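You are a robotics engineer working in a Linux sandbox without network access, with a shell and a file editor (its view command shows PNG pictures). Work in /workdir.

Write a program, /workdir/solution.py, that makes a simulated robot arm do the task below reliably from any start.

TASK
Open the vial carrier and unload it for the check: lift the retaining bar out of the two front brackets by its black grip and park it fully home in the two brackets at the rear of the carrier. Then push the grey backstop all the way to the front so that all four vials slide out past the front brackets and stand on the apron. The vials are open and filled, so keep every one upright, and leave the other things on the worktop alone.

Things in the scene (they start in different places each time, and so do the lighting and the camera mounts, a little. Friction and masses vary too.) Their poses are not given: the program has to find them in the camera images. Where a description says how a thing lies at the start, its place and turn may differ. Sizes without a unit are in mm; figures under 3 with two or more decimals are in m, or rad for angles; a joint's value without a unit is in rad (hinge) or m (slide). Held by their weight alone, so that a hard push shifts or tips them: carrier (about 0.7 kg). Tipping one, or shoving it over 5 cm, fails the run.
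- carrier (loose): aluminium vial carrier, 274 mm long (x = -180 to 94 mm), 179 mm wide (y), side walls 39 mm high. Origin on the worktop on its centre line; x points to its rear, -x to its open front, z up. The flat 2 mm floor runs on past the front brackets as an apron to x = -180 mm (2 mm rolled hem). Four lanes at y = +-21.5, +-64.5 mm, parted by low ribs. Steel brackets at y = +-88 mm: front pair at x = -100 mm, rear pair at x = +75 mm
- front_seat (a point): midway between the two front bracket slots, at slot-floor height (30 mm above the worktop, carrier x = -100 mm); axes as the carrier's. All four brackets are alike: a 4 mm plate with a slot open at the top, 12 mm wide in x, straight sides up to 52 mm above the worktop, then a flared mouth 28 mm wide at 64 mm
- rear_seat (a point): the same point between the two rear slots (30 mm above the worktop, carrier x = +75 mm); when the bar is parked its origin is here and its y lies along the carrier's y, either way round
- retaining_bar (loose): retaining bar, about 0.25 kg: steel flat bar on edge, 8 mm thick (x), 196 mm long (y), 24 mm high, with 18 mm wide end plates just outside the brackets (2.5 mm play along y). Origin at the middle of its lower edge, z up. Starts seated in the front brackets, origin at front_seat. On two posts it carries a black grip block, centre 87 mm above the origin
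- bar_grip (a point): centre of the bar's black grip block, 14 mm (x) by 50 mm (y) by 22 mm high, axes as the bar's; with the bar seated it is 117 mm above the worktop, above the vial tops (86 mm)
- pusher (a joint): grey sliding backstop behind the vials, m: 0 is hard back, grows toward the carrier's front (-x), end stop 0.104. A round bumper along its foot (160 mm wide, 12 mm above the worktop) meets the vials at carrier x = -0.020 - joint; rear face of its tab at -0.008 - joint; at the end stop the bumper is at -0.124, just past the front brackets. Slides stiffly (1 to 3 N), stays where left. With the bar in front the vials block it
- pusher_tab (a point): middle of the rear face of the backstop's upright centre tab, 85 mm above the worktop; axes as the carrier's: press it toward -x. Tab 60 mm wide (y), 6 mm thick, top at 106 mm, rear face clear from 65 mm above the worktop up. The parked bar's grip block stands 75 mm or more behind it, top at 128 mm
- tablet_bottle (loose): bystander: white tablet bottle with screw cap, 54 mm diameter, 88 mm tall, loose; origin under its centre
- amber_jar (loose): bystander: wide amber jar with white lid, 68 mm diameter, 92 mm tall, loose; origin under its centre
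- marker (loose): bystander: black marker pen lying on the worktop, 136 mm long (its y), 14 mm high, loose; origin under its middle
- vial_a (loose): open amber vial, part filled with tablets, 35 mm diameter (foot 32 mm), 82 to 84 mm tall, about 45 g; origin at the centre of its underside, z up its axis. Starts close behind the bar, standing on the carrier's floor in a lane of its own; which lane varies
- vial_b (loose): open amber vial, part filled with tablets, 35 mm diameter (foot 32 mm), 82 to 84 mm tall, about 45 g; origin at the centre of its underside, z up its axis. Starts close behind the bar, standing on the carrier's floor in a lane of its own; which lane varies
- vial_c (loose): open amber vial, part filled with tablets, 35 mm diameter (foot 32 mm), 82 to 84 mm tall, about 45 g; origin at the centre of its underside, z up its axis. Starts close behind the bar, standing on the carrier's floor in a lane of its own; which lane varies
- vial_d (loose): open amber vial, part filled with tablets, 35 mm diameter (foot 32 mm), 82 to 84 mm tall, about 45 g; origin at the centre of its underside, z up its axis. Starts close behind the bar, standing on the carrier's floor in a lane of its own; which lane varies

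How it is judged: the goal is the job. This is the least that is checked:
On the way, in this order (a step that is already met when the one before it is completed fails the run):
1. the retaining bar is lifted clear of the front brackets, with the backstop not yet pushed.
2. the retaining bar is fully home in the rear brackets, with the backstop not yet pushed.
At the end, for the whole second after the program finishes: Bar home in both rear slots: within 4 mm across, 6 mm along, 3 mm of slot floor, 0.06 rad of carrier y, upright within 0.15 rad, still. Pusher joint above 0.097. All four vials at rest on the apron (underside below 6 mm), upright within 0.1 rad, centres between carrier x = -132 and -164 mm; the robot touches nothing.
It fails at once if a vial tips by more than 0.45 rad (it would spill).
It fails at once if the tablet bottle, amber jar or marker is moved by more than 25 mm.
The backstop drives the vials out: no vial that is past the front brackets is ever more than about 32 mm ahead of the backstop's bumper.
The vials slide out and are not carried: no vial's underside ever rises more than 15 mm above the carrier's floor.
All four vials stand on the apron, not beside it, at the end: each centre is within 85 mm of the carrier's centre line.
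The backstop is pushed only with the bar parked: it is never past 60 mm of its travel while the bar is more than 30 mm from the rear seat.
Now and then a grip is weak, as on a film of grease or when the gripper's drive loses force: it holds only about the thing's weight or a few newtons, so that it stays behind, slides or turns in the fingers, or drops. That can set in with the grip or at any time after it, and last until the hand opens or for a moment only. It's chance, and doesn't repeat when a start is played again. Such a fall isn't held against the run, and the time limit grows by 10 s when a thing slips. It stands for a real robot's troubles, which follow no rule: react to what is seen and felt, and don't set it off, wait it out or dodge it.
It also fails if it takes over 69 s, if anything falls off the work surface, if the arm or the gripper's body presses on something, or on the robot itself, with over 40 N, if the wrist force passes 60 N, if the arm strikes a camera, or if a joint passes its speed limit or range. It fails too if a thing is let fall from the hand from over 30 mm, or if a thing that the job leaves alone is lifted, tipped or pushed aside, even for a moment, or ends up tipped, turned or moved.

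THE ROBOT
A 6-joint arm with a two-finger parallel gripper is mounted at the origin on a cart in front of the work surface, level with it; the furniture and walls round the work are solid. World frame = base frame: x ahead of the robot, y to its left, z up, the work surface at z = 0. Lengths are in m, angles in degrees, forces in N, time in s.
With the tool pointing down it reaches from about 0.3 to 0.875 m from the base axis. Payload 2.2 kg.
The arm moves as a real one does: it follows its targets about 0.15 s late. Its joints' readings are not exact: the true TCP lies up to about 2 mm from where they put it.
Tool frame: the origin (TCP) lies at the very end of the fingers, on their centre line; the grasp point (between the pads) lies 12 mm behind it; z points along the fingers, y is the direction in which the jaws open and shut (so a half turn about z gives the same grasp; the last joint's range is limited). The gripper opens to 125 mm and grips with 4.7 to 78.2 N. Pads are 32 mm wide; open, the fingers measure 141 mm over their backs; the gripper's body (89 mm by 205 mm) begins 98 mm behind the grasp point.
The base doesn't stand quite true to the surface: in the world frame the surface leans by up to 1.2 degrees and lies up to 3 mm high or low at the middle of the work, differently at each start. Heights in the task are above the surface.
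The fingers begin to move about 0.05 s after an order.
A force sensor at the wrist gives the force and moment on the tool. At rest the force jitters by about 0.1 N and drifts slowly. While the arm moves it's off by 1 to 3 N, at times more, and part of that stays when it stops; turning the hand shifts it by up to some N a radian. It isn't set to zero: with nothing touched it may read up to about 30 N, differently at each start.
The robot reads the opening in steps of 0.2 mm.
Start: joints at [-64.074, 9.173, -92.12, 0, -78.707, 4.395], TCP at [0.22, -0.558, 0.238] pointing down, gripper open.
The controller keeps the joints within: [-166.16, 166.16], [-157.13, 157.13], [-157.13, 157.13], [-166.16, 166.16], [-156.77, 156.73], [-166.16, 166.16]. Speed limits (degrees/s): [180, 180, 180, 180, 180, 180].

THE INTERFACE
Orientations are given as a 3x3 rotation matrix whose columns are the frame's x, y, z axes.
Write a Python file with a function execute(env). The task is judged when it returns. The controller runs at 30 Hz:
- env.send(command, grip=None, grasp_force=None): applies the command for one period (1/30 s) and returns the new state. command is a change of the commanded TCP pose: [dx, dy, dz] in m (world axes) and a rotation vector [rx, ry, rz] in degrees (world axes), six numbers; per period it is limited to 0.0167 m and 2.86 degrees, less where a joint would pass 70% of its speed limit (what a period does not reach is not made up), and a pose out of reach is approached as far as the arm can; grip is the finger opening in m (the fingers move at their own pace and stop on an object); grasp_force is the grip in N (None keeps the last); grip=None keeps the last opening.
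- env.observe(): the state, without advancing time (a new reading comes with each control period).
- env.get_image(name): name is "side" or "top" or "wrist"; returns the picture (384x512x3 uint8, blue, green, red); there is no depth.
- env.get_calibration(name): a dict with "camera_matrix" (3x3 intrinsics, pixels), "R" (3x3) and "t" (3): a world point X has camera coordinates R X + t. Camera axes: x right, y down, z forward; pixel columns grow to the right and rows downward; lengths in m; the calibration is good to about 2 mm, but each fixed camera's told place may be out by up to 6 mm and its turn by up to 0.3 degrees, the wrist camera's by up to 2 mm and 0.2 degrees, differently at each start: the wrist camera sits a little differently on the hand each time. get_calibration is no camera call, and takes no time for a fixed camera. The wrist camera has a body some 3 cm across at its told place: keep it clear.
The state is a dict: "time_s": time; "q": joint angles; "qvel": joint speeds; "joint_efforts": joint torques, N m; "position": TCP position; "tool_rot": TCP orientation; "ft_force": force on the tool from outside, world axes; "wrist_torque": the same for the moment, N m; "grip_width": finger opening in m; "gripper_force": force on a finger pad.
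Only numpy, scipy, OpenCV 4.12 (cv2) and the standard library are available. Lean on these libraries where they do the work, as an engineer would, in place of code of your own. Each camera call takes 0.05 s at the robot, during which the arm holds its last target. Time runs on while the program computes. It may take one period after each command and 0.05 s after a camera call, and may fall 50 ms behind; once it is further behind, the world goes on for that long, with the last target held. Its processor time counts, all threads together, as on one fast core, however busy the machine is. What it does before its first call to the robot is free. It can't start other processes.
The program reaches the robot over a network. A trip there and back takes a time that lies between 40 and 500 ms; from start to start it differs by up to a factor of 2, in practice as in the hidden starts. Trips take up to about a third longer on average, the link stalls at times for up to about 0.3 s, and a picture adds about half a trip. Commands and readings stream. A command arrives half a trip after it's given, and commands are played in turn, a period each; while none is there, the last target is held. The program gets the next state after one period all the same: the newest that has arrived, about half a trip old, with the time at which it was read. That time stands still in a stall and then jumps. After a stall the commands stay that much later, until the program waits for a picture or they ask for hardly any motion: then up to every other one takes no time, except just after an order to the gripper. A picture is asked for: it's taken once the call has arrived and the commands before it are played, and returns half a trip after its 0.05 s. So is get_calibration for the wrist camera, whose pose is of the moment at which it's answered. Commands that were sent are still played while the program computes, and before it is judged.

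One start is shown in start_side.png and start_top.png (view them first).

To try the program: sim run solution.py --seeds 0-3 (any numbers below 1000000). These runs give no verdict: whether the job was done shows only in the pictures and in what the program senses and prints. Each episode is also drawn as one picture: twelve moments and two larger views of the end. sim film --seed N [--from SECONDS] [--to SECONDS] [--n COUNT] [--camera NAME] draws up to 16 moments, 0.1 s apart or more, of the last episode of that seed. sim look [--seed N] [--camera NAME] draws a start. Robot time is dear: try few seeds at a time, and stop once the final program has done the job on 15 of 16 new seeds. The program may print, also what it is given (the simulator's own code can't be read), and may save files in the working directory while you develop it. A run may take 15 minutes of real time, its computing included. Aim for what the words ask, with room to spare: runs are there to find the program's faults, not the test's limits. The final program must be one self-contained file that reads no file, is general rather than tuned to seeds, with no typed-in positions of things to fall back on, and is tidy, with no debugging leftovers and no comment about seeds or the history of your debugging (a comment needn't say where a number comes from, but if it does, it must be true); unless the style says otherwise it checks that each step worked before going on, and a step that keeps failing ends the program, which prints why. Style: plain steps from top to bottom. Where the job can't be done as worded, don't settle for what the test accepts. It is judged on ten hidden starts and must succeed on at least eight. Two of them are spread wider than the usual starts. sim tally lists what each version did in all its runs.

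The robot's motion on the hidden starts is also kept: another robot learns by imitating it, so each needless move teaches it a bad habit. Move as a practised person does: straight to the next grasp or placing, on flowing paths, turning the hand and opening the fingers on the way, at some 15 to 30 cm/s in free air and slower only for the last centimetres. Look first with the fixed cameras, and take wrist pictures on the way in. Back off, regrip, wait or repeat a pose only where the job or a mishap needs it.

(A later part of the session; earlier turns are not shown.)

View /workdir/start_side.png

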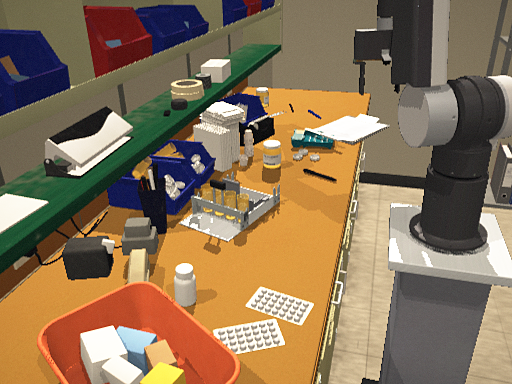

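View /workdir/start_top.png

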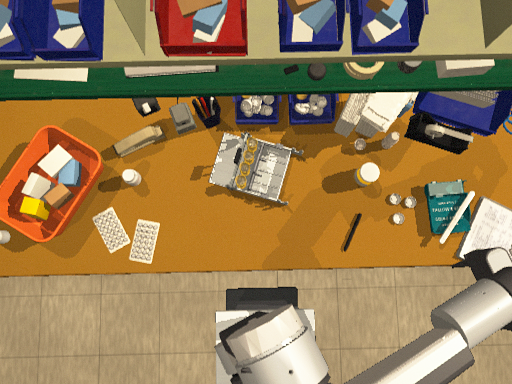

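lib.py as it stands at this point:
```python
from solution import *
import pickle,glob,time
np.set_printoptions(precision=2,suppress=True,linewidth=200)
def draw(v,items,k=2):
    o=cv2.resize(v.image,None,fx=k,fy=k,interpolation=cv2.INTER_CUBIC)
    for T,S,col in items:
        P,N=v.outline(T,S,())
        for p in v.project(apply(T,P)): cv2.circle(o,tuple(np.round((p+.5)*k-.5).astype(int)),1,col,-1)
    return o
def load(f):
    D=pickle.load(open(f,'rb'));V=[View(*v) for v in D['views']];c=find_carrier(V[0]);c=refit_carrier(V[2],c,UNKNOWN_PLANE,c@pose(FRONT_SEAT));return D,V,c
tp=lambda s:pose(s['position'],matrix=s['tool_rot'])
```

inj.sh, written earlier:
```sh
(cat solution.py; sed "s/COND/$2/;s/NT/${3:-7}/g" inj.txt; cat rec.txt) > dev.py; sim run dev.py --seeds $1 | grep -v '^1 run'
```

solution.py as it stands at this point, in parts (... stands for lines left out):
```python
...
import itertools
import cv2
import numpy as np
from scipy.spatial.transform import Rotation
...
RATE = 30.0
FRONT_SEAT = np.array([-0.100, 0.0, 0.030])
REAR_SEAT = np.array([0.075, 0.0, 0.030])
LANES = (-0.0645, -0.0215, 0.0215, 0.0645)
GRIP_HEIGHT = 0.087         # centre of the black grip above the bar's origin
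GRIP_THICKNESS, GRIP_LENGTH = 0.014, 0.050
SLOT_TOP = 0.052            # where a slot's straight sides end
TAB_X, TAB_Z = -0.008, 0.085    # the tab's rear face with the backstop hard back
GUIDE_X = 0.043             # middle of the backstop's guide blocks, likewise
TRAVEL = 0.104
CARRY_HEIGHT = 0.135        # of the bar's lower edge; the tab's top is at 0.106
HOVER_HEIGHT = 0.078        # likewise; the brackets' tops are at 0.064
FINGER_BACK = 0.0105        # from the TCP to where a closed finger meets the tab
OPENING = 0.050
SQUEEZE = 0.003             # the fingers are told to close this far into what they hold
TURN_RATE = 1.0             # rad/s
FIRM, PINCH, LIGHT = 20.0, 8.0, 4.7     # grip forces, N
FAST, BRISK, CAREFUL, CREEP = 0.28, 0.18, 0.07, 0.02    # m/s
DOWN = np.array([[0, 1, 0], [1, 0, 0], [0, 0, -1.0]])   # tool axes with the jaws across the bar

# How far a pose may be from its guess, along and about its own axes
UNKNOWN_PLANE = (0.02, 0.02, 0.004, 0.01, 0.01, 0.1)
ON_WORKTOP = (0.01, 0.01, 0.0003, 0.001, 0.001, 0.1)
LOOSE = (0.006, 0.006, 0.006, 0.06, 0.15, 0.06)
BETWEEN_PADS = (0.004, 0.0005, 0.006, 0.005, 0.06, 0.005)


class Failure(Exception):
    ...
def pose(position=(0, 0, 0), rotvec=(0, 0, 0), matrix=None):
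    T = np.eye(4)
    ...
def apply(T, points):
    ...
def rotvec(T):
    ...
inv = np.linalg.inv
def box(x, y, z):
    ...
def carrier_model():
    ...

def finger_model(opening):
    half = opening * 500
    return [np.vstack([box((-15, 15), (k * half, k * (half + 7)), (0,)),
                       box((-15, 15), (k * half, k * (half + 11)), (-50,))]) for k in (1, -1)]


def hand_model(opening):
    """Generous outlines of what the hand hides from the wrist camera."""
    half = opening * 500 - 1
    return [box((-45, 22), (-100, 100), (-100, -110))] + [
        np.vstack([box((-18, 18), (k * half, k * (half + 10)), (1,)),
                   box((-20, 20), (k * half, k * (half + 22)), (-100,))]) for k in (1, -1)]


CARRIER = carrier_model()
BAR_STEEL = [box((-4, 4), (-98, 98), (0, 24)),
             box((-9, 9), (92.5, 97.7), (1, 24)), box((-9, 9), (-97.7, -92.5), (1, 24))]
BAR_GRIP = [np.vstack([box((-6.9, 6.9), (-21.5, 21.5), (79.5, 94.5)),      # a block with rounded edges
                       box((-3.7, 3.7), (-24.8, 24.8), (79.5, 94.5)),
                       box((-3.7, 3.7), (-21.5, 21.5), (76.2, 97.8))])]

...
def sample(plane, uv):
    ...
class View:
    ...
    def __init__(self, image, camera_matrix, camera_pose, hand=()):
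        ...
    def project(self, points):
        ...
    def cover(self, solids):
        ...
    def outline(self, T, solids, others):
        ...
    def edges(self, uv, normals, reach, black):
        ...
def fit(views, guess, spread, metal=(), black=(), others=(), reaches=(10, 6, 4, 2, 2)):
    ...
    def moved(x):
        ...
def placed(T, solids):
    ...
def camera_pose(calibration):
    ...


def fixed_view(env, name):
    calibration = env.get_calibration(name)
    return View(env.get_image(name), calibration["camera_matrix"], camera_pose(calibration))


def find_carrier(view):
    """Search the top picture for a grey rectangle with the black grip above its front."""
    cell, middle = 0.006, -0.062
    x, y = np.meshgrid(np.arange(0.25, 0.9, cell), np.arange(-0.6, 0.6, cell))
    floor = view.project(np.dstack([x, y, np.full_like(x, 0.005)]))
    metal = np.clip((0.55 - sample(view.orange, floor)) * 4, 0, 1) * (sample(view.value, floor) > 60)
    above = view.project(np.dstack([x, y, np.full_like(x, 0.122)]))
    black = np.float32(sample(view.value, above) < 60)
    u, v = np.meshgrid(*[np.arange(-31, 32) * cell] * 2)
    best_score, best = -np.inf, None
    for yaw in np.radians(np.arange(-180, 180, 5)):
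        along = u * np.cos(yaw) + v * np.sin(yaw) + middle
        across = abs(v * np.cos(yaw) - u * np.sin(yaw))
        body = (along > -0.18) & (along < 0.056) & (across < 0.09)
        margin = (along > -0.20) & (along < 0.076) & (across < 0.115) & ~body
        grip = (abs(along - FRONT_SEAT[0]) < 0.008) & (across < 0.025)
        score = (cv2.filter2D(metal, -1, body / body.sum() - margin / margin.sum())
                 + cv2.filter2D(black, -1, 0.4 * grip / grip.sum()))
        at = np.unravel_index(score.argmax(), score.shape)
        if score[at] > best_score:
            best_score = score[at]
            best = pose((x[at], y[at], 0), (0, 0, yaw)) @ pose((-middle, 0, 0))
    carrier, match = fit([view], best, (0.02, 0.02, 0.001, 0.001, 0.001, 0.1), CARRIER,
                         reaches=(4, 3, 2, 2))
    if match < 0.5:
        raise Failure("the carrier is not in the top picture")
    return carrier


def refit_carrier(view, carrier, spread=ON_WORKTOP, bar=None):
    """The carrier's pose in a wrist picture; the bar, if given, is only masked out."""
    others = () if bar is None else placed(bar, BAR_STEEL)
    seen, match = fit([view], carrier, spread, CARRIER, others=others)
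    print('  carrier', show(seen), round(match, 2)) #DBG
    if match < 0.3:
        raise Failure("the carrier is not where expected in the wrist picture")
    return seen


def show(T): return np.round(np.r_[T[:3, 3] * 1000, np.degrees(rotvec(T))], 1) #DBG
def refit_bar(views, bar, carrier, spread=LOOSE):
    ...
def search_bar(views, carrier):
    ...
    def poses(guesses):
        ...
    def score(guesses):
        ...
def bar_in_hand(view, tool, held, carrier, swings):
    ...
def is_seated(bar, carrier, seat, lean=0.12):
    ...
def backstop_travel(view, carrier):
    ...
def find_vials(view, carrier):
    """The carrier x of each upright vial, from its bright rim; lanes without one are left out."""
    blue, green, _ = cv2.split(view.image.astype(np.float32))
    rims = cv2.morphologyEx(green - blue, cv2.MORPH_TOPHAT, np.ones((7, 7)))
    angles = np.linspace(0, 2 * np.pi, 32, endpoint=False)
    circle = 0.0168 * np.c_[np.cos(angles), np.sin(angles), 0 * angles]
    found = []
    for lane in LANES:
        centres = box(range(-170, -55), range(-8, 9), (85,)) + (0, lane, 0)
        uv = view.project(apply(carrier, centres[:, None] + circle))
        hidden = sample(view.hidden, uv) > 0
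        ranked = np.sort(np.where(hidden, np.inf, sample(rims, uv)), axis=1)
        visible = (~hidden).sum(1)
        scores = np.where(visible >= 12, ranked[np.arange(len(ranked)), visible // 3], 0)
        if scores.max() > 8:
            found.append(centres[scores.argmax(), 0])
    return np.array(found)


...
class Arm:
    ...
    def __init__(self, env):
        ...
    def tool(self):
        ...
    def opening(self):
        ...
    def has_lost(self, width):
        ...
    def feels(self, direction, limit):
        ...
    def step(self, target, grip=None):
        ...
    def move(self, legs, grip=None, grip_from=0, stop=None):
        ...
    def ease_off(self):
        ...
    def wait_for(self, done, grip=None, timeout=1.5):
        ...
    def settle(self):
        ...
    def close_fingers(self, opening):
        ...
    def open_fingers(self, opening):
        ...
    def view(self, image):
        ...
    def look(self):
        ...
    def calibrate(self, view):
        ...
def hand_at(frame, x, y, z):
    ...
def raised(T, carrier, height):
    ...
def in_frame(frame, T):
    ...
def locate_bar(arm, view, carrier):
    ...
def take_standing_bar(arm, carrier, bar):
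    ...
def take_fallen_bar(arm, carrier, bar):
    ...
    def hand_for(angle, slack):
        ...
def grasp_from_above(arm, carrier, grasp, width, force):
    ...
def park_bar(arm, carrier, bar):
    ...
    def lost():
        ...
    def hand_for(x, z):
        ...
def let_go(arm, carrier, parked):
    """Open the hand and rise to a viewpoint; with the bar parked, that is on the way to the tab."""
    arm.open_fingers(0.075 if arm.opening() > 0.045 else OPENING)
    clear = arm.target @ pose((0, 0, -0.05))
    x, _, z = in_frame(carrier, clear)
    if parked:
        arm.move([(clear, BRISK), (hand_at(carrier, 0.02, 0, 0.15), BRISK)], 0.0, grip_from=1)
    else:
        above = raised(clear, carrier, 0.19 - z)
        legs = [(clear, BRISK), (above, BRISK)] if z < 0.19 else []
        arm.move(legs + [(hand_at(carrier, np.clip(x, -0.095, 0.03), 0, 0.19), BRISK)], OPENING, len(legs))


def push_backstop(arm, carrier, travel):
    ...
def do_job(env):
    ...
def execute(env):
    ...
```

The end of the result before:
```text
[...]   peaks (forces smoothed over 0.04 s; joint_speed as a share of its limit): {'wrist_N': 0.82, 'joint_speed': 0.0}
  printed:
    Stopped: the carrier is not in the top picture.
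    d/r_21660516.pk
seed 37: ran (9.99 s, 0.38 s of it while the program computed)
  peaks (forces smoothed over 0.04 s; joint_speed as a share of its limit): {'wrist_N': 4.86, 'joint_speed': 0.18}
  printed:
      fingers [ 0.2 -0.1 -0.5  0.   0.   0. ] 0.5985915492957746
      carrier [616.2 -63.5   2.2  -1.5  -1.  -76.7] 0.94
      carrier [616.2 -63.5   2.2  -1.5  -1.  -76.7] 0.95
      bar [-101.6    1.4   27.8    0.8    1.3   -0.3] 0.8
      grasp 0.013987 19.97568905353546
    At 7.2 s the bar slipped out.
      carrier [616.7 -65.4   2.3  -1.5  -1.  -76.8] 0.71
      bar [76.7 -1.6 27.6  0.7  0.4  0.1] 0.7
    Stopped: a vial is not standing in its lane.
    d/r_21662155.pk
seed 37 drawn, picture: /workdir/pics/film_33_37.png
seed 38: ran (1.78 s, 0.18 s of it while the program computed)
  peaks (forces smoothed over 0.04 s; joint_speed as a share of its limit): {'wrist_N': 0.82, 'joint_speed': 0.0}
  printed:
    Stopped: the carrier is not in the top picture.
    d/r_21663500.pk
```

```bash
cd /workdir; python3 - <<'E'
from lib import *
O=[]
for f in ['d/r_21660516.pk','d/r_21663500.pk']:
    D=pickle.load(open(f,'rb'));O.append(cv2.resize(D['views'][0][0],None,fx=2,fy=2));print(D['views'][0][0][240,200:300:30])
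for f in ['d/r_21659048.pk','d/r_21662155.pk']:
    D,V,c=load(f);v=V[-1];o=v.image.copy();o[v.hidden>0,2]+=40;O.append(cv2.resize(o,None,fx=2,fy=2));print(find_vials(v,c))
cv2.imwrite('a.png',np.vstack([np.hstack(O[:2]),np.hstack(O[2:])]))
E
```

View /workdir/a.png

```text
[[ 40 137 209]
 [ 46 139 212]
 [ 44 135 209]
 [ 42 136 208]]
[[ 39 130 198]
 [ 39 135 196]
 [ 37 130 200]
 [ 44 131 200]]
  carrier [580.2  81.6   1.1  -1.3  -0.  -97.4] 0.83
[-0.07 -0.07 -0.07]
  carrier [616.1 -63.4   2.3  -1.5  -1.  -76.7] 0.84
[-0.07 -0.07 -0.07]
```

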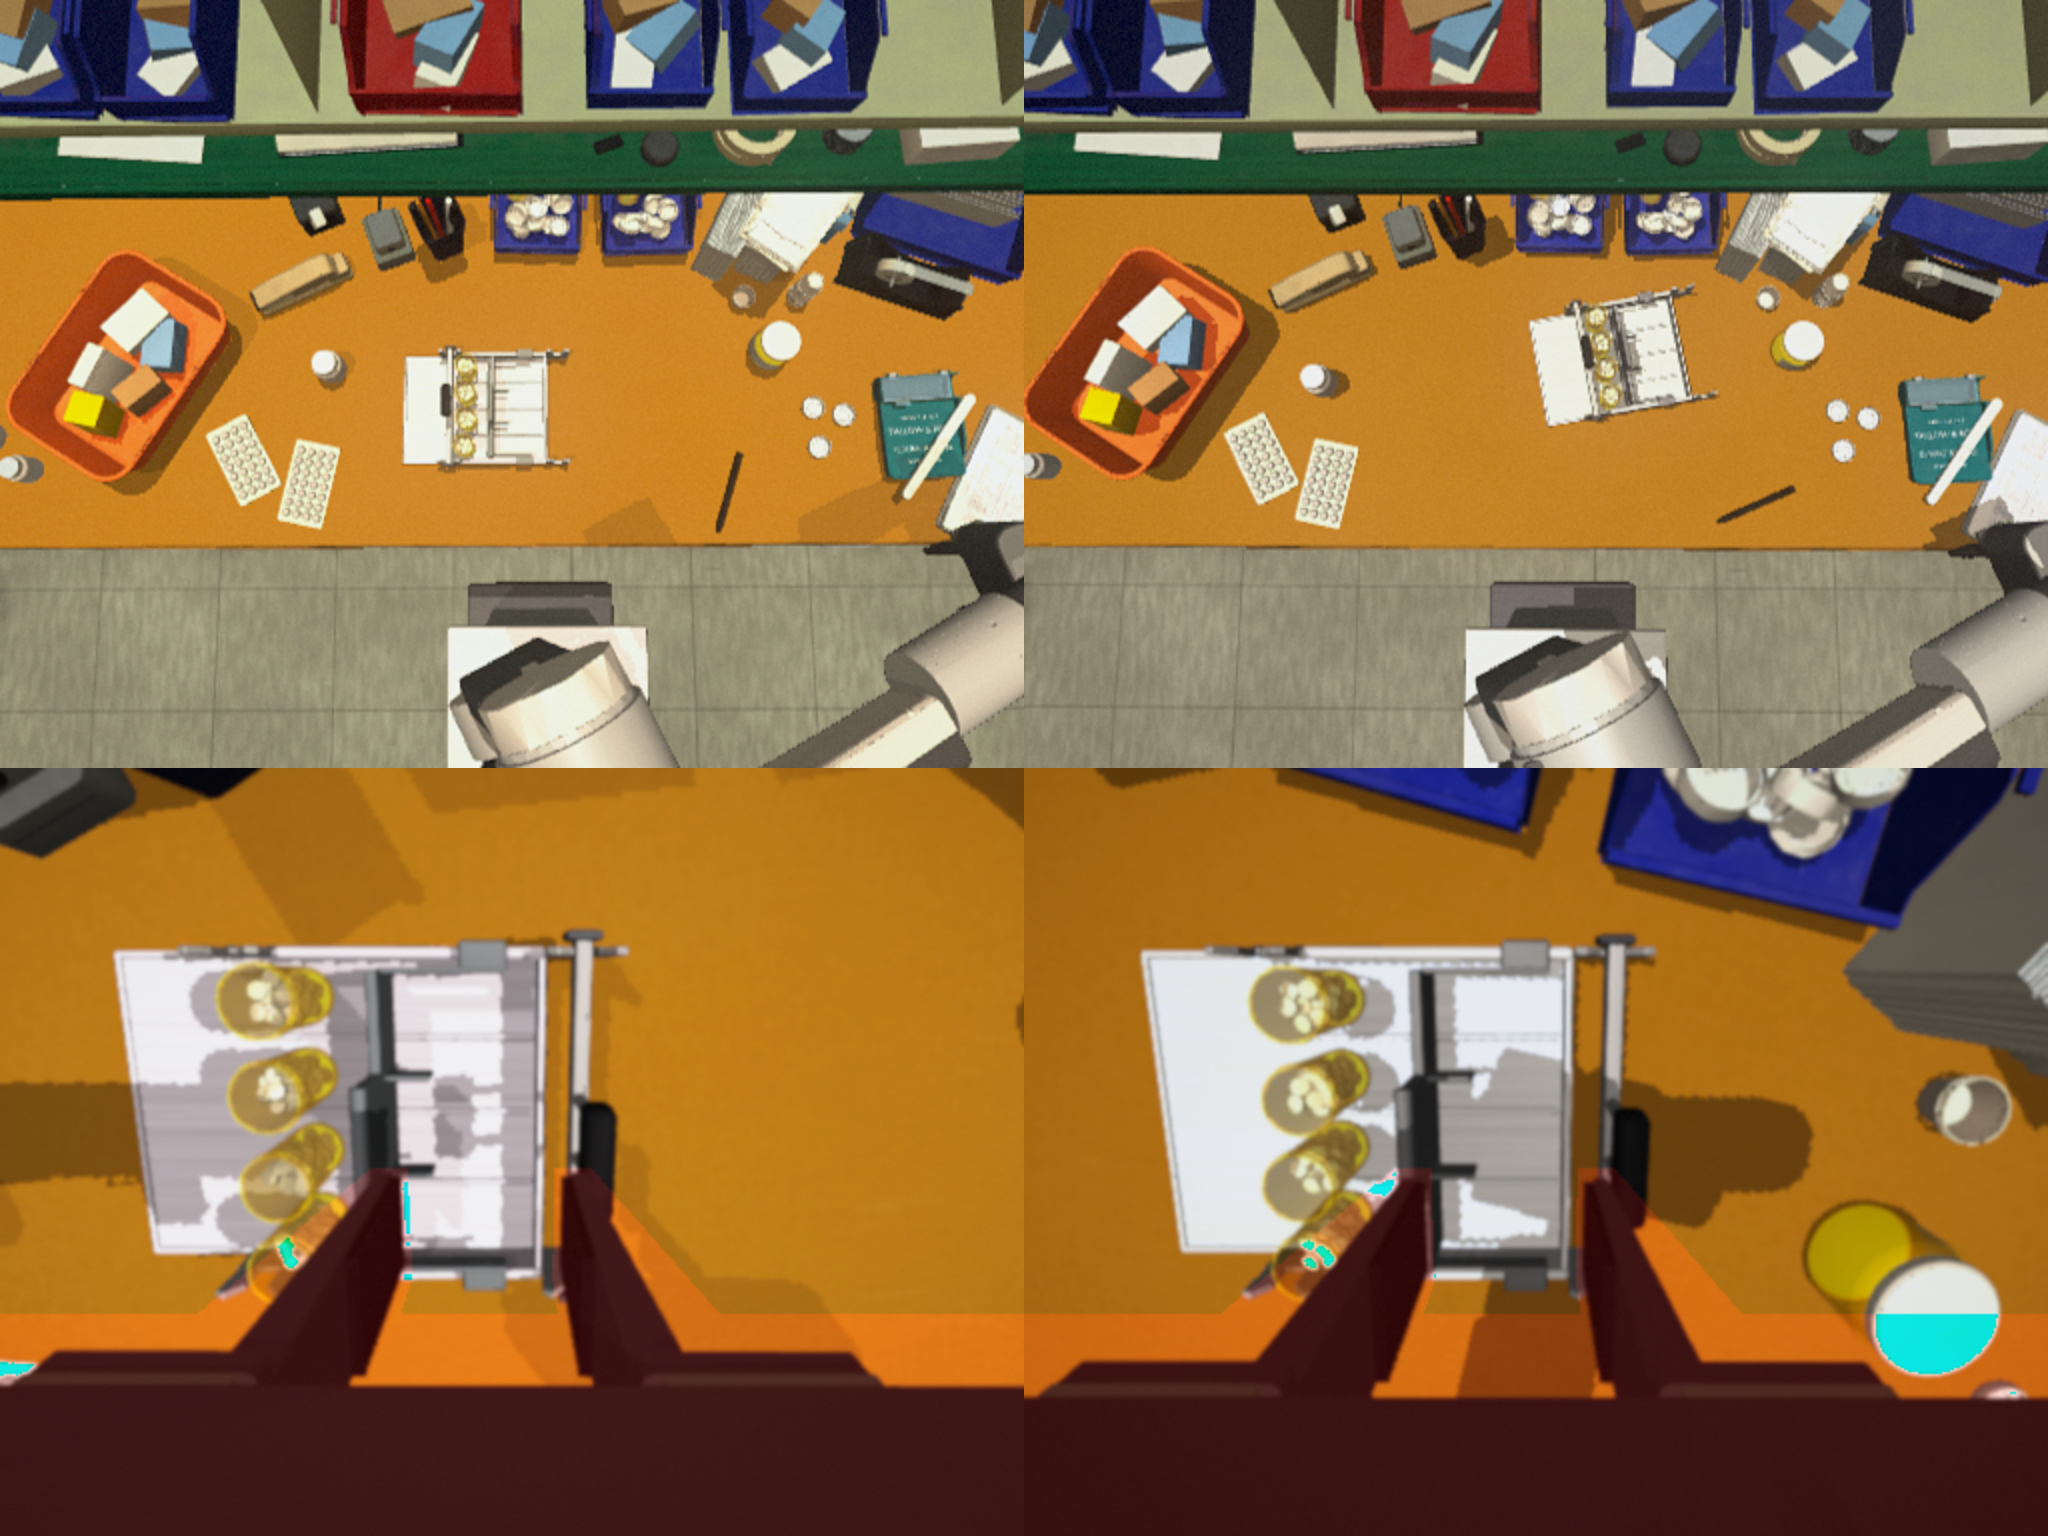

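```bash
cd /workdir; sed -i 's/^    if match < 0.5:\n        raise Failure("the carrier is not in the top/X/' solution.py; python3 - <<'E'
import solution
from lib import *
f0=solution.fit
def f(views,g,*a,**k):
    r=f0(views,g,*a,**k);print(show(g),show(r[0]),round(r[1],2));return r
solution.fit=f
for fn in sorted(glob.glob('d/r_*')+glob.glob('d/*/r_*')):
    D=pickle.load(open(fn,'rb'))
    try: find_carrier(View(*D['views'][0]))
    except Failure: print('  ^^^ fail')
E
```

```text
[ 551.2   -1.1    0.    -0.    -0.  -100. ] [ 547.4    2.7   -0.1   -0.    -0.  -102.1] 0.91
[ 498.    60.1    0.    -0.    -0.  -105. ] [ 492.4   64.8   -0.    -0.     0.  -107.4] 0.89
[ 545.2  154.9    0.    -0.    -0.  -100. ] [ 546.1  155.1   -0.     0.    -0.  -100.7] 0.94
[520.6  94.2   0.   -0.   -0.  -95. ] [519.   93.2   0.1  -0.    0.  -96.9] 0.9
[601.2  43.7   0.    0.    0.  -70. ] [602.7  46.8  -0.1   0.   -0.  -69. ] 0.94
[ 570.    42.1    0.    -0.    -0.  -105. ] [ 571.    41.7   -0.1   -0.    -0.  -106.7] 0.9
[520. -98.   0.   0.   0. -90.] [ 517.  -101.1    0.1    0.     0.   -92.8] 0.94
[ 588.  -125.9    0.    -0.    -0.  -105. ] [ 585.4 -121.6   -0.1   -0.     0.  -108.1] 0.92
[ 528.   -83.9    0.    -0.    -0.  -105. ] [ 532.7  -82.1   -0.     0.    -0.  -104.6] 0.92
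[540.2 165.8   0.    0.    0.  -65. ] [540.8 170.5  -0.2  -0.   -0.  -65.1] 0.9
[ 450.    78.1    0.    -0.    -0.  -105. ] [ 450.6   81.1    0.2    0.     0.  -104.8] 0.84
[507.4 -37.8   0.    0.    0.  -85. ] [507.7 -41.    0.1   0.    0.  -84.8] 0.94
[ 546.     0.1    0.    -0.    -0.  -105. ] [ 547.4    2.4   -0.    -0.    -0.  -103.8] 0.93
[ 524.8 -103.1    0.     0.     0.   -80. ] [ 526.8 -102.1    0.1   -0.     0.   -78.9] 0.91
[458.8 106.9   0.    0.    0.  -80. ] [456.1 108.5  -0.2  -0.   -0.  -81.4] 0.91
[520.6  94.2   0.   -0.   -0.  -95. ] [519.   93.2   0.1  -0.    0.  -96.9] 0.9
[601.2  43.7   0.    0.    0.  -70. ] [602.7  46.8  -0.1   0.   -0.  -69. ] 0.94
[ 570.    42.1    0.    -0.    -0.  -105. ] [ 571.    41.7   -0.1   -0.    -0.  -106.7] 0.9
[525.4 -25.8   0.    0.    0.  -85. ] [520.  -26.7   0.    0.   -0.  -87.3] 0.91
[508.6  16.2   0.   -0.   -0.  -95. ] [513.3  16.9   0.1  -0.   -0.  -94. ] 0.92
[580.6  82.2   0.   -0.   -0.  -95. ] [577.8  82.3  -0.   -0.    0.  -97. ] 0.91
[530.8  -1.1   0.    0.    0.  -80. ] [533.4   1.7  -0.1  -0.   -0.  -78.8] 0.89
[600.2 -14.2   0.    0.    0.  -65. ] [600.8 -12.8   0.    0.    0.  -65.4] 0.88
[525.4 -25.8   0.    0.    0.  -85. ] [520.  -26.7   0.    0.   -0.  -87.3] 0.91
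[580.6  82.2   0.   -0.   -0.  -95. ] [577.8  82.3  -0.   -0.    0.  -97. ] 0.91
[930.  18.   0.   0.   0.   0.] [942.3  22.5  -0.1  -0.    0.    0.7] 0.23
  ^^^ fail
[620.  -59.9   0.    0.    0.  -75. ] [620.7 -59.8  -0.1  -0.    0.  -76.3] 0.92
[942.  24.   0.   0.   0.   0.] [954.5  27.4  -0.1  -0.    0.   -0.4] 0.23
  ^^^ fail
```

```bash
cd /workdir; python3 - <<'E'
s=open('solution.py').read()
def rep(a,b):
    global s
    assert a in s,a
    s=s.replace(a,b)
a=s.index('def find_carrier');b=s.index('def refit_carrier')
s=s[:a]+'''def find_carrier(view):
    """Search the top picture for a grey rectangle on the worktop with the black grip above it."""
    cell, middle = 0.006, -0.062
    x, y = np.meshgrid(np.arange(0.25, 0.9, cell), np.arange(-0.6, 0.6, cell))
    floor = view.project(np.dstack([x, y, np.full_like(x, 0.005)]))
    saturation = 1 - view.image.min(2) / (view.value + 1)
    metal = sample(np.clip((0.55 - saturation) * 4, 0, 1) * (view.value > 60), floor)
    worktop = sample(np.clip((view.orange - 0.3) * 3, 0, 1), floor)
    above = view.project(np.dstack([x, y, np.full_like(x, 0.122)]))
    black = np.clip((110 - sample(view.value, above)) / 60, 0, 1)
    u, v = np.meshgrid(*[np.arange(-31, 32) * cell] * 2)
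    candidates = []
    for yaw in np.radians(np.arange(-180, 180, 5)):
        along = u * np.cos(yaw) + v * np.sin(yaw) + middle
        across = abs(v * np.cos(yaw) - u * np.sin(yaw))
        body = (along > -0.18) & (along < 0.056) & (across < 0.09)
        margin = (along > -0.20) & (along < 0.076) & (across < 0.115) & ~body
        grip = (abs(along - FRONT_SEAT[0]) < 0.008) & (across < 0.025)
        score = sum(cv2.filter2D(plane, -1, region / region.sum(), borderType=cv2.BORDER_CONSTANT)
                    for plane, region in ((metal, body), (worktop, margin), (0.4 * black, grip)))
        at = np.unravel_index(score.argmax(), score.shape)
        candidates.append((score[at], pose((x[at], y[at], 0), (0, 0, yaw)) @ pose((-middle, 0, 0))))
    fits = []
    for _, guess in sorted(candidates, key=lambda candidate: -candidate[0])[:8]:
        fits.append(fit([view], guess, FLAT, CARRIER, reaches=(4, 3, 2, 2)))
        if fits[-1][1] > 0.8:
            break
    carrier, match = max(fits, key=lambda result: result[1])
    if match < 0.5:
        raise Failure("the carrier is not in the top picture")
    return carrier


'''+s[b:]
rep("UNKNOWN_PLANE =","FLAT = (0.02, 0.02, 0.001, 0.001, 0.001, 0.1)\nUNKNOWN_PLANE =")
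a=s.index('def hand_model');b=s.index('CARRIER = carrier')
s=s[:a]+'''def hand_model(opening):
    """What the hand hides from the wrist camera."""
    half = opening * 500
    return [box((-45, 16), (-100, 100), (-100, -110))] + [
        np.vstack([box((-16, 16), (k * half, k * (half + 7)), (0,)),
                   box((-16, 16), (k * half, k * (half + 15)), (-100,))]) for k in (1, -1)]


'''+s[b:]
rep('''            found.append(centres[scores.argmax(), 0])
''','''            found.append(centres[scores.argmax(), 0])
        elif visible.min() < 12:
            found.append(np.nan)
''')
rep('''    """The carrier x of each upright vial, from its bright rim; lanes without one are left out."""''','''    """The carrier x of each upright vial, from its bright rim.

    A lane with no upright vial is left out; one where a finger may hide it gives NaN.
    """''')
rep("(hand_at(carrier, np.clip(x, -0.095, 0.03), 0, 0.19), BRISK)","(hand_at(carrier, np.clip(x, -0.095, 0.02), -0.02, 0.19), BRISK)")
open('solution.py','w').write(s)
E
mkdir -p tops; for s in $(seq 100 179); do f=$(sim look --seed $s --camera top | awk '{print $2}'); mv $f tops/$s.png; done
python3 - <<'E'
import solution
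from lib import *
f0=solution.fit;R=[]
def f(views,g,*a,**k):
    r=f0(views,g,*a,**k);R.append(r[1]);return r
solution.fit=f
D=pickle.load(open('d/r_21660516.pk','rb'));_,K,T,_=D['views'][0]
Vs=[(fn,View(*pickle.load(open(fn,'rb'))['views'][0])) for fn in ['d/r_21660516.pk','d/r_21663500.pk']]+[(fn,View(cv2.imread(fn),K,T)) for fn in sorted(glob.glob('tops/*'))]
A=[]
for fn,v in Vs:
    R.clear();t=time.time()
    try: c=find_carrier(v);A.append(np.r_[show(c),max(R),len(R),time.time()-t])
    except Failure: print('fail',fn)
    if len(R)>1: print(fn,A[-1],R)
A=np.array(A);print(A.min(0),A.max(0),sep='\n')
for i in (0,1,5): print(Vs[A[:,i].argmin()][0],Vs[A[:,i].argmax()][0])
E
```

```text
[ 463.8  -132.3    -0.3    -0.     -0.   -107.4     0.83    1.      0.34]
[634.9  174.2    0.4   -0.    -0.   -63.4    0.96   1.     0.6 ]
tops/161.png tops/125.png
tops/123.png tops/147.png
tops/100.png tops/126.png
```

```bash
cd /workdir; mv d/r_* d/old/; bash inj.sh 33 "p[0]>70 and p[2]<76"; bash inj.sh 36 "p[0]>35";  bash inj.sh 38 "p[0]>-10"; bash inj.sh 125 "p[0]>12"
```

```text
seed 33: ran (16.82 s, 0.52 s of it while the program computed)
  peaks (forces smoothed over 0.04 s; joint_speed as a share of its limit): {'wrist_N': 16.6, 'joint_speed': 0.2}
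  printed:
      fingers [ 2.2  0.3 -1.1  0.   0.   0. ] 0.5602836879432624
      carrier [580.2  81.9   1.1  -1.3  -0.1 -97.4] 0.91
      carrier [580.2  81.9   1.1  -1.3  -0.1 -97.4] 0.91
      bar [-99.4   0.3  30.   -0.2   0.4   0. ] 0.94
      grasp 0.013987 19.973680078983307
      in hand [-0.6  0.3  1.1 -0.1  0.3  0.1] 0.72
      carrier [580.6  81.2   0.9  -1.3  -0.1 -97.3] 0.74
      seat [74.5 -0.6 56.5 -0.1  0.   0. ] False
    At 9.4 s the bar slipped out.
      carrier [580.5  81.1   1.1  -1.3  -0.1 -97.4] 0.72
      bar [74.5  0.9 26.7  0.4  0.2  0.2] 0.73
      carrier [580.2  81.7   1.2  -1.3  -0.1 -97.4] 0.85
      bar [74.1  0.5 28.8  0.1  0.4  0.1] 0.94
    Done: bar [-0.9  0.5 -1.2] mm from its seat, backstop at 103 mm, vials at x = [-139. -138. -138. -138.] mm, carrier moved 0.7 mm by the push.
    d/r_21711562.pk
seed 33 drawn, picture: /workdir/pics/film_35_33.png
seed 36: ran (27.91 s, 0.97 s of it while the program computed)
  peaks (forces smoothed over 0.04 s; joint_speed as a share of its limit): {'wrist_N': 5.98, 'joint_speed': 0.4}
  printed:
      fingers [ 1.   1.1 -0.5  0.1  0.  -0. ] 0.5602836879432624
      carrier [503.4  54.9   4.   -1.2  -0.2 -90.4] 0.9
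      carrier [503.4  54.9   4.   -1.2  -0.2 -90.4] 0.91
      bar [-98.8  -0.1  30.7  -0.    0.4  -0.3] 0.88
      grasp 0.013987 19.953714609146118
    At 7.4 s the bar slipped out.
      carrier [503.4  53.3   4.2  -1.2  -0.2 -90.2] 0.65
      bar [75.  0. 30. -0.  0.  0.] 0.0
      carrier [503.5  53.3   4.2  -1.2  -0.2 -90.2] 0.65
      bar [-100.1   -8.7   29.3    0.9    0.4   -0.8] 0.1
    The bar is in neither pair of slots; looking for it.
      carrier [503.2  52.4   4.8  -1.2  -0.2 -90.4] 0.86
      score 6.585858345031738
      bar [29.6  1.8 41.5  0.2 91.4  0.2] 0.85
      carrier [503.2  52.6   5.3  -1.1  -0.1 -90.3] 0.89
      grasp 0.050038 7.999709844589233
      in hand [-1.1 -0.   2.8  0.   2.1  0. ] 0.87
      carrier [501.5  56.5   4.9  -1.1  -0.1 -90.3] 0.77
      seat [75.2  0.1 45.4  0.  -0.1  0. ] False
      carrier [502.3  52.4   4.5  -1.1  -0.2 -90.5] 0.69
      bar [72.6 -2.8 26.6 -0.2  0.5 -0.2] 0.88
      carrier [503.3  54.    4.4  -1.2  -0.2 -90.2] 0.86
      bar [73.7 -2.7 28.5  0.2  0.5 -0.2] 0.94
    Done: bar [-1.3 -2.7 -1.5] mm from its seat, backstop at 102 mm, vials at x = [-138. -138. -138. -137.] mm, carrier moved 1.8 mm by the push.
    d/r_21717324.pk
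seed 36 drawn, picture: /workdir/pics/film_36_36.png
seed 38: ran (27.52 s, 0.93 s of it while the program computed)
  peaks (forces smoothed over 0.04 s; joint_speed as a share of its limit): {'wrist_N': 10.73, 'joint_speed': 0.38}
  printed:
      fingers [-0.8  0.6 -1.2  0.   0.   0. ] 0.5664335664335665
      carrier [ 594.  -132.2    6.6   -0.9   -1.4  -79.9] 0.91
      carrier [ 594.  -132.2    6.6   -0.9   -1.4  -79.9] 0.91
      bar [-99.6   0.4  30.3   0.1   0.4  -0.1] 0.9
      grasp 0.013987 19.99403804540634
    At 6.9 s the bar slipped out.
      carrier [ 594.4 -133.3    6.8   -0.9   -1.4  -79.9] 0.65
      bar [75.  0. 30. -0. -0.  0.] 0.0
      carrier [ 594.4 -133.3    6.7   -0.9   -1.4  -79.9] 0.65
      bar [-100.4   -8.4   29.4    0.8   -0.2    0. ] 0.13
    The bar is in neither pair of slots; looking for it.
      carrier [ 594.2 -133.4    7.    -0.9   -1.4  -80. ] 0.85
      score 5.939558625221252
      bar [29.2  1.8 41.7  0.9 90.6  1.1] 0.83
      carrier [ 594.2 -133.4    7.1   -0.9   -1.4  -80. ] 0.9
      grasp 0.050038 7.9999785125255585
      in hand [-2.4  0.1  2.6  0.   0.9  0.1] 0.88
      carrier [ 595.1 -131.4    7.    -0.9   -1.4  -80. ] 0.79
      seat [75.3  1.7 31.3  0.2 -0.1  0.1] True
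      carrier [ 594.1 -133.3    6.9   -0.9   -1.5  -80.2] 0.72
      bar [73.2  1.9 27.9  0.   0.3 -0.1] 0.85
      carrier [ 594.7 -132.9    7.    -0.9   -1.5  -80. ] 0.88
      bar [73.6  2.2 29.8  0.2  0.3  0.1] 0.95
    Done: bar [-1.4  2.2 -0.2] mm from its seat, backstop at 103 mm, vials at x = [-138. -139. -139. -138.] mm, carrier moved 0.7 mm by the push.
    d/r_21722541.pk
seed 38 drawn, picture: /workdir/pics/film_37_38.png
seed 125: ran (19.54 s, 0.43 s of it while the program computed)
  peaks (forces smoothed over 0.04 s; joint_speed as a share of its limit): {'wrist_N': 9.73, 'joint_speed': 0.17}
  printed:
      fingers [ 0.4  1.  -1.2  0.   0.   0. ] 0.6197183098591549
      carrier [ 612.   -85.3    2.7   -0.1   -0.4 -100.8] 0.88
      carrier [ 612.   -85.3    2.7   -0.1   -0.4 -100.8] 0.89
      bar [-99.8   0.5  30.3   0.3   1.1  -0. ] 0.92
      grasp 0.013987 19.92101401090622
    At 6.0 s the bar slipped out.
      carrier [ 611.5  -85.5    2.8   -0.1   -0.4 -100.7] 0.9
      bar [-100.8    0.3   30.4   -0.     0.9   -0.2] 0.93
      grasp 0.013987 19.990919530391693
      in hand [-0.3  0.2 -0.1  0.1  0.4  0. ] 0.68
      carrier [ 611.8  -85.7    2.7   -0.1   -0.4 -100.7] 0.73
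      seat [74.6  0.4 28.   0.  -0.   0.1] True
      carrier [ 612.2  -85.6    2.8   -0.1   -0.4 -100.6] 0.68
      bar [74.9 -0.2 28.5  0.   0.5 -0.1] 0.86
      carrier [ 611.7  -85.1    2.9   -0.1   -0.4 -100.7] 0.87
      bar [74.8  0.4 29.   0.4  0.6  0.2] 0.93
    Done: bar [-0.2  0.4 -1. ] mm from its seat, backstop at 104 mm, vials at x = [-138. -138. -139. -139.] mm, carrier moved 0.6 mm by the push.
    d/r_21727704.pk
seed 125 drawn, picture: /workdir/pics/film_38_125.png
```

```bash
cd /workdir; python3 - <<'E'
from lib import *
D,V,c=load('d/r_21727704.pk')
for d,g,s in D['log']:
    if 4.7<s['time_s']<8.3: print(round(s['time_s'],2),show(inv(c)@tp(s))[:3],g,round(s['grip_width']*1000,1),round(s['gripper_force'],1),c[:3,:3].T@s['ft_force'])
D,V,c=load('d/r_21717324.pk');c=refit_carrier(V[4],c);c2=refit_carrier(V[5],c)
cv2.imwrite('a.png',draw(V[5],[(c,CARRIER,(255,0,0)),(c2,CARRIER,(0,255,0))],4)[:1200,300:1700])
E
```

View /workdir/a.png

```text
  carrier [ 611.8  -86.3    2.7   -0.1   -0.4 -100.8] 0.81
4.72 [-101.4   -0.7  117.7] 0.049999999999999996 50.0 0.0 [-2.38 -9.09 -0.11]
4.75 [-101.5   -0.4  114.6] 0.049999999999999996 50.0 0.0 [-3.01 -9.75  0.38]
4.78 [-101.5   -0.3  111.7] 0.049999999999999996 50.0 0.0 [-3.1  -9.83  0.55]
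4.82 [-101.5   -0.3  108.8] 0.049999999999999996 50.0 0.0 [-3.54 -9.72  0.48]
4.85 [-101.5   -0.4  106.1] 0.049999999999999996 50.0 0.0 [ -2.59 -10.13  -0.3 ]
4.88 [-101.5   -0.5  103.8] 0.049999999999999996 50.0 0.0 [-2.83 -9.86 -0.5 ]
4.92 [-101.5   -0.7  101.9] 0.011 50.0 0.0 [-3.65 -9.85 -1.02]
4.95 [-101.5   -0.7  100.6] 0.011 50.0 0.0 [-3.64 -9.75 -0.73]
4.98 [-101.5   -0.6   99.7] 0.011 50.0 0.0 [-3.3  -9.74 -0.57]
5.02 [-101.6   -0.4   99.2] 0.011 48.9 0.0 [ -2.77 -10.33  -0.47]
5.05 [-101.6   -0.2   99. ] 0.011 43.9 0.0 [ -3.33 -10.16  -0.51]
5.08 [-101.8    0.2   99.1] 0.011 36.8 0.0 [-3.11 -9.9  -0.09]
5.12 [-101.8    0.3   99.1] 0.011 28.8 0.0 [-3.03 -9.86  0.37]
5.15 [-101.8    0.4   99.1] 0.011 20.5 0.0 [-3.1  -9.99  0.41]
5.18 [-101.8    0.5   99.1] 0.011 15.8 0.1 [-3.09 -9.93  0.63]
5.22 [-101.6    0.5   99.1] 0.011 14.0 20.0 [-0.41 -9.69  1.37]
5.25 [-101.7    0.5   99.1] 0.011 14.0 19.9 [-2.57 -9.87 -0.04]
5.28 [-101.8    0.5   99.1] 0.011 14.0 19.9 [ -3.32 -10.15   1.1 ]
5.32 [-101.7    0.5   99.1] 0.011 14.0 19.9 [ -3.23 -10.04   1.29]
5.35 [-101.7    0.5   99. ] None 14.0 19.9 [-3.09 -9.94  1.68]
5.38 [-101.7    0.5   99.1] None 14.0 19.9 [ -3.03 -10.06   2.14]
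5.42 [-101.5    0.5   99. ] None 14.0 15.0 [-0.51 -9.69  1.47]
5.45 [-101.6    0.4   98.8] None 14.0 7.4 [-2.85 -9.55  0.96]
5.48 [-101.7    0.4   98.7] None 14.0 6.2 [-3.99 -9.71  0.73]
5.52 [-101.6    0.3   98.5] None 14.0 6.0 [ -2.96 -10.02   0.94]
5.55 [-101.6    0.3   98.5] None 14.0 5.9 [-3.01 -9.97  0.43]
5.58 [-101.6    0.4   98.5] None 14.0 5.9 [ -2.98 -10.01   0.34]
5.62 [-101.6    0.3   98.5] None 14.0 5.9 [-3.13 -9.84  0.4 ]
5.65 [-101.6    0.3   98.5] None 14.0 5.9 [-2.93 -9.28 -0.14]
5.68 [-101.6   -0.1   98.6] None 14.0 5.9 [-3.34 -9.38 -0.29]
5.72 [-101.4   -0.7   99. ] None 14.0 5.9 [-3.53 -9.92 -1.07]
5.75 [-101.3   -1.2  100. ] None 14.0 5.9 [ -2.93 -10.14  -1.92]
5.78 [-101.3   -1.2  101.8] None 14.0 5.9 [ -3.64 -10.05  -1.77]
5.82 [-101.4   -0.8  104.2] None 14.0 5.9 [ -3.38 -10.25  -1.81]
5.85 [-101.4   -0.3  107.2] None 14.0 5.9 [ -3.58 -10.84  -1.17]
5.88 [-101.4    0.1  110.5] None 14.0 5.9 [-2.51 -9.94 -0.3 ]
5.92 [-101.4    0.3  114.3] None 14.0 5.9 [-3.   -9.93 -1.06]
5.95 [-101.5    0.4  118.6] None 14.0 5.9 [ -2.64 -10.26  -1.59]
5.98 [-101.5    0.5  123.4] None 14.0 5.9 [ -2.63 -10.19  -1.32]
6.02 [-101.5    0.7  128.6] None 12.8 0.0 [-2.22 -9.62 -0.49]
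6.05 [-101.5    1.   134.3] None 12.0 0.0 [-1.73 -9.45  0.08]
6.08 [-101.5    1.2  140.3] 0.05 11.4 0.0 [ -2.79 -10.14   0.48]
6.12 [-101.6    1.4  146.3] 0.05 11.2 0.0 [-2.62 -9.79  0.18]
6.15 [-101.6    1.6  152.4] 0.05 11.0 0.0 [-2.64 -9.14  0.98]
6.18 [-101.6    1.7  158.4] 0.05 11.4 0.0 [ -2.24 -10.02   0.78]
6.22 [-101.6    2.3  163.9] 0.05 15.6 0.0 [-2.46 -9.58  1.01]
6.25 [-101.8    3.1  168.3] 0.05 22.3 0.0 [-3.08 -9.73  1.63]
6.28 [-102.     3.6  170.9] 0.05 30.1 0.0 [-3.   -9.64  2.4 ]
6.32 [-101.9    3.2  171.9] 0.05 38.8 0.0 [-3.21 -9.51  2.29]
6.35 [-101.6    2.3  171.8] 0.05 44.3 0.0 [-2.67 -9.58  1.38]
6.38 [-101.3    1.3  171.2] 0.05 47.3 0.0 [ -2.78 -10.88   0.16]
6.42 [-101.3    0.5  170.7] 0.05 48.7 0.0 [ -2.81 -10.72  -0.8 ]
6.45 [-101.3    0.4  170.9] 0.05 49.2 0.0 [ -2.98 -10.49  -0.15]
6.48 [-101.4    0.7  171.4] 0.05 49.6 0.0 [-3.34 -9.89  0.7 ]
6.52 [-101.6    1.   171.8] 0.05 49.8 0.0 [-3.21 -9.16  0.9 ]
6.55 [-101.7    0.8  171.7] 0.05 49.8 0.0 [-3.25 -9.07  0.37]
6.58 [-101.5    0.1  171.5] 0.05 50.0 0.0 [-3.48 -9.13 -0.63]
6.62 [-101.3   -0.8  171.8] 0.05 50.0 0.0 [-3.2  -9.09 -0.95]
6.65 [-100.9   -2.1  172.7] 0.05 50.0 0.0 [-3.17 -8.54 -0.5 ]
6.68 [-100.5   -3.9  174.3] 0.05 50.0 0.0 [-2.48 -8.36 -0.87]
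6.72 [-100.    -6.1  176.3] 0.05 50.0 0.0 [-2.37 -8.49  0.03]
6.75 [-99.4  -8.6 178.8] 0.05 50.0 0.0 [-3.25 -9.46 -0.22]
6.78 [-98.9 -11.1 181.4] 0.05 50.0 0.0 [-3.45 -8.76  0.03]
6.82 [-98.4 -13.3 184.1] 0.05 50.0 0.0 [-2.96 -9.66  0.46]
6.85 [-98.1 -15.  186.4] None 50.0 0.0 [ -3.82 -10.47   1.3 ]
6.88 [-97.8 -16.3 188.3] None 50.0 0.0 [ -2.86 -10.32   1.64]
6.92 [-97.6 -17.4 189.5] None 50.0 0.0 [-2.61 -9.89  1.82]
6.95 [-97.4 -18.2 190.1] None 50.0 0.0 [ -2.97 -10.04   1.14]
6.98 [-97.2 -18.8 190.2] None 50.0 0.0 [-3.26 -9.5   0.51]
7.02 [-97.  -19.4 190. ] None 50.0 0.0 [-3.1  -9.72  0.13]
7.05 [-96.8 -19.8 189.6] None 50.0 0.0 [-3.04 -9.8  -0.07]
7.08 [-96.8 -20.1 189.3] None 50.0 0.0 [ -3.47 -10.06  -0.12]
7.12 [-96.7 -20.3 189.1] None 50.0 0.0 [ -3.21 -10.18  -0.3 ]
7.15 [-96.7 -20.5 189.1] None 50.0 0.0 [ -2.95 -10.13  -0.14]
7.34 [-96.8 -20.4 189.1] 0.049999999999999996 50.0 0.0 [-3.32 -9.89  0.08]
7.38 [-96.8 -20.4 189.2] 0.049999999999999996 50.0 0.0 [-3.   -9.83  0.14]
7.41 [-96.8 -20.4 189.2] 0.049999999999999996 50.0 0.0 [-3.11 -9.85  0.24]
7.44 [-96.8 -20.4 189.2] 0.049999999999999996 50.0 0.0 [-3.21 -9.73  0.04]
7.47 [-96.8 -20.4 189.2] 0.049999999999999996 50.0 0.0 [-3.26 -9.84 -0.12]
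7.51 [-96.8 -20.5 189.1] 0.049999999999999996 50.0 0.0 [-3.19 -9.8   0.08]
7.54 [-96.8 -20.5 189.1] 0.049999999999999996 50.0 0.0 [-2.94 -9.86  0.15]
7.58 [-96.8 -20.4 189. ] 0.049999999999999996 50.0 0.0 [ -3.11 -10.07   0.72]
7.61 [-96.9 -19.9 188.5] 0.049999999999999996 50.0 0.0 [ -3.27 -10.34   1.48]
7.64 [-97.3 -18.9 187. ] 0.049999999999999996 50.0 0.0 [ -2.75 -10.07   1.7 ]
7.67 [-97.6 -17.7 184.6] 0.049999999999999996 50.0 0.0 [-2.95 -9.34  1.83]
7.71 [-98.  -16.3 181.3] 0.049999999999999996 50.0 0.0 [-3.21 -9.79  0.85]
7.74 [-98.5 -14.9 177.1] 0.049999999999999996 50.0 0.0 [-3.67 -9.89  0.92]
7.78 [-99.  -13.5 172.2] 0.049999999999999996 50.0 0.0 [-3.11 -9.39 -0.42]
7.81 [-99.4 -12.1 166.7] 0.049999999999999996 50.0 0.0 [ -2.28 -10.97   0.54]
7.84 [-99.9 -10.7 160.9] 0.049999999999999996 50.0 0.0 [ -3.1  -10.3    0.63]
7.88 [-100.4   -9.2  155.1] 0.049999999999999996 50.0 0.0 [ -3.63 -10.72   0.13]
7.91 [-100.7   -7.8  149.4] 0.049999999999999996 50.0 0.0 [ -4.01 -10.93  -1.04]
7.94 [-101.    -6.5  144.1] 0.049999999999999996 50.0 0.0 [ -2.91 -10.7   -0.83]
7.97 [-101.2   -5.2  139.1] 0.049999999999999996 50.0 0.0 [-2.54 -9.93 -0.48]
8.01 [-101.3   -4.1  134.5] 0.049999999999999996 50.0 0.0 [ -2.82 -10.35  -1.48]
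8.04 [-101.4   -3.4  130.3] 0.049999999999999996 50.0 0.0 [ -3.14 -10.47  -0.69]
8.07 [-101.5   -2.8  126.6] 0.049999999999999996 50.0 0.0 [ -2.86 -11.49  -0.82]
8.11 [-101.5   -2.2  123.4] 0.049999999999999996 50.0 0.0 [-3.88 -9.27 -0.5 ]
8.14 [-101.6   -1.6  120.3] 0.049999999999999996 50.0 0.0 [-3.33 -9.16 -0.27]
8.18 [-101.7   -1.1  117.4] 0.049999999999999996 50.0 0.0 [-3.69 -9.46  0.48]
8.21 [-101.7   -0.8  114.4] 0.049999999999999996 50.0 0.0 [-4.02 -9.08  1.01]
8.24 [-101.7   -0.8  111.5] 0.049999999999999996 50.0 0.0 [-3.32 -9.51 -0.11]
8.28 [-101.7   -0.9  108.6] 0.049999999999999996 50.0 0.0 [ -3.2  -10.74  -0.12]
  carrier [503.4  53.8   4.   -1.2  -0.2 -90.4] 0.83
  carrier [503.5  53.3   4.1  -1.2  -0.2 -90.2] 0.65
  carrier [503.2  52.4   4.8  -1.1  -0.1 -90.4] 0.86
```

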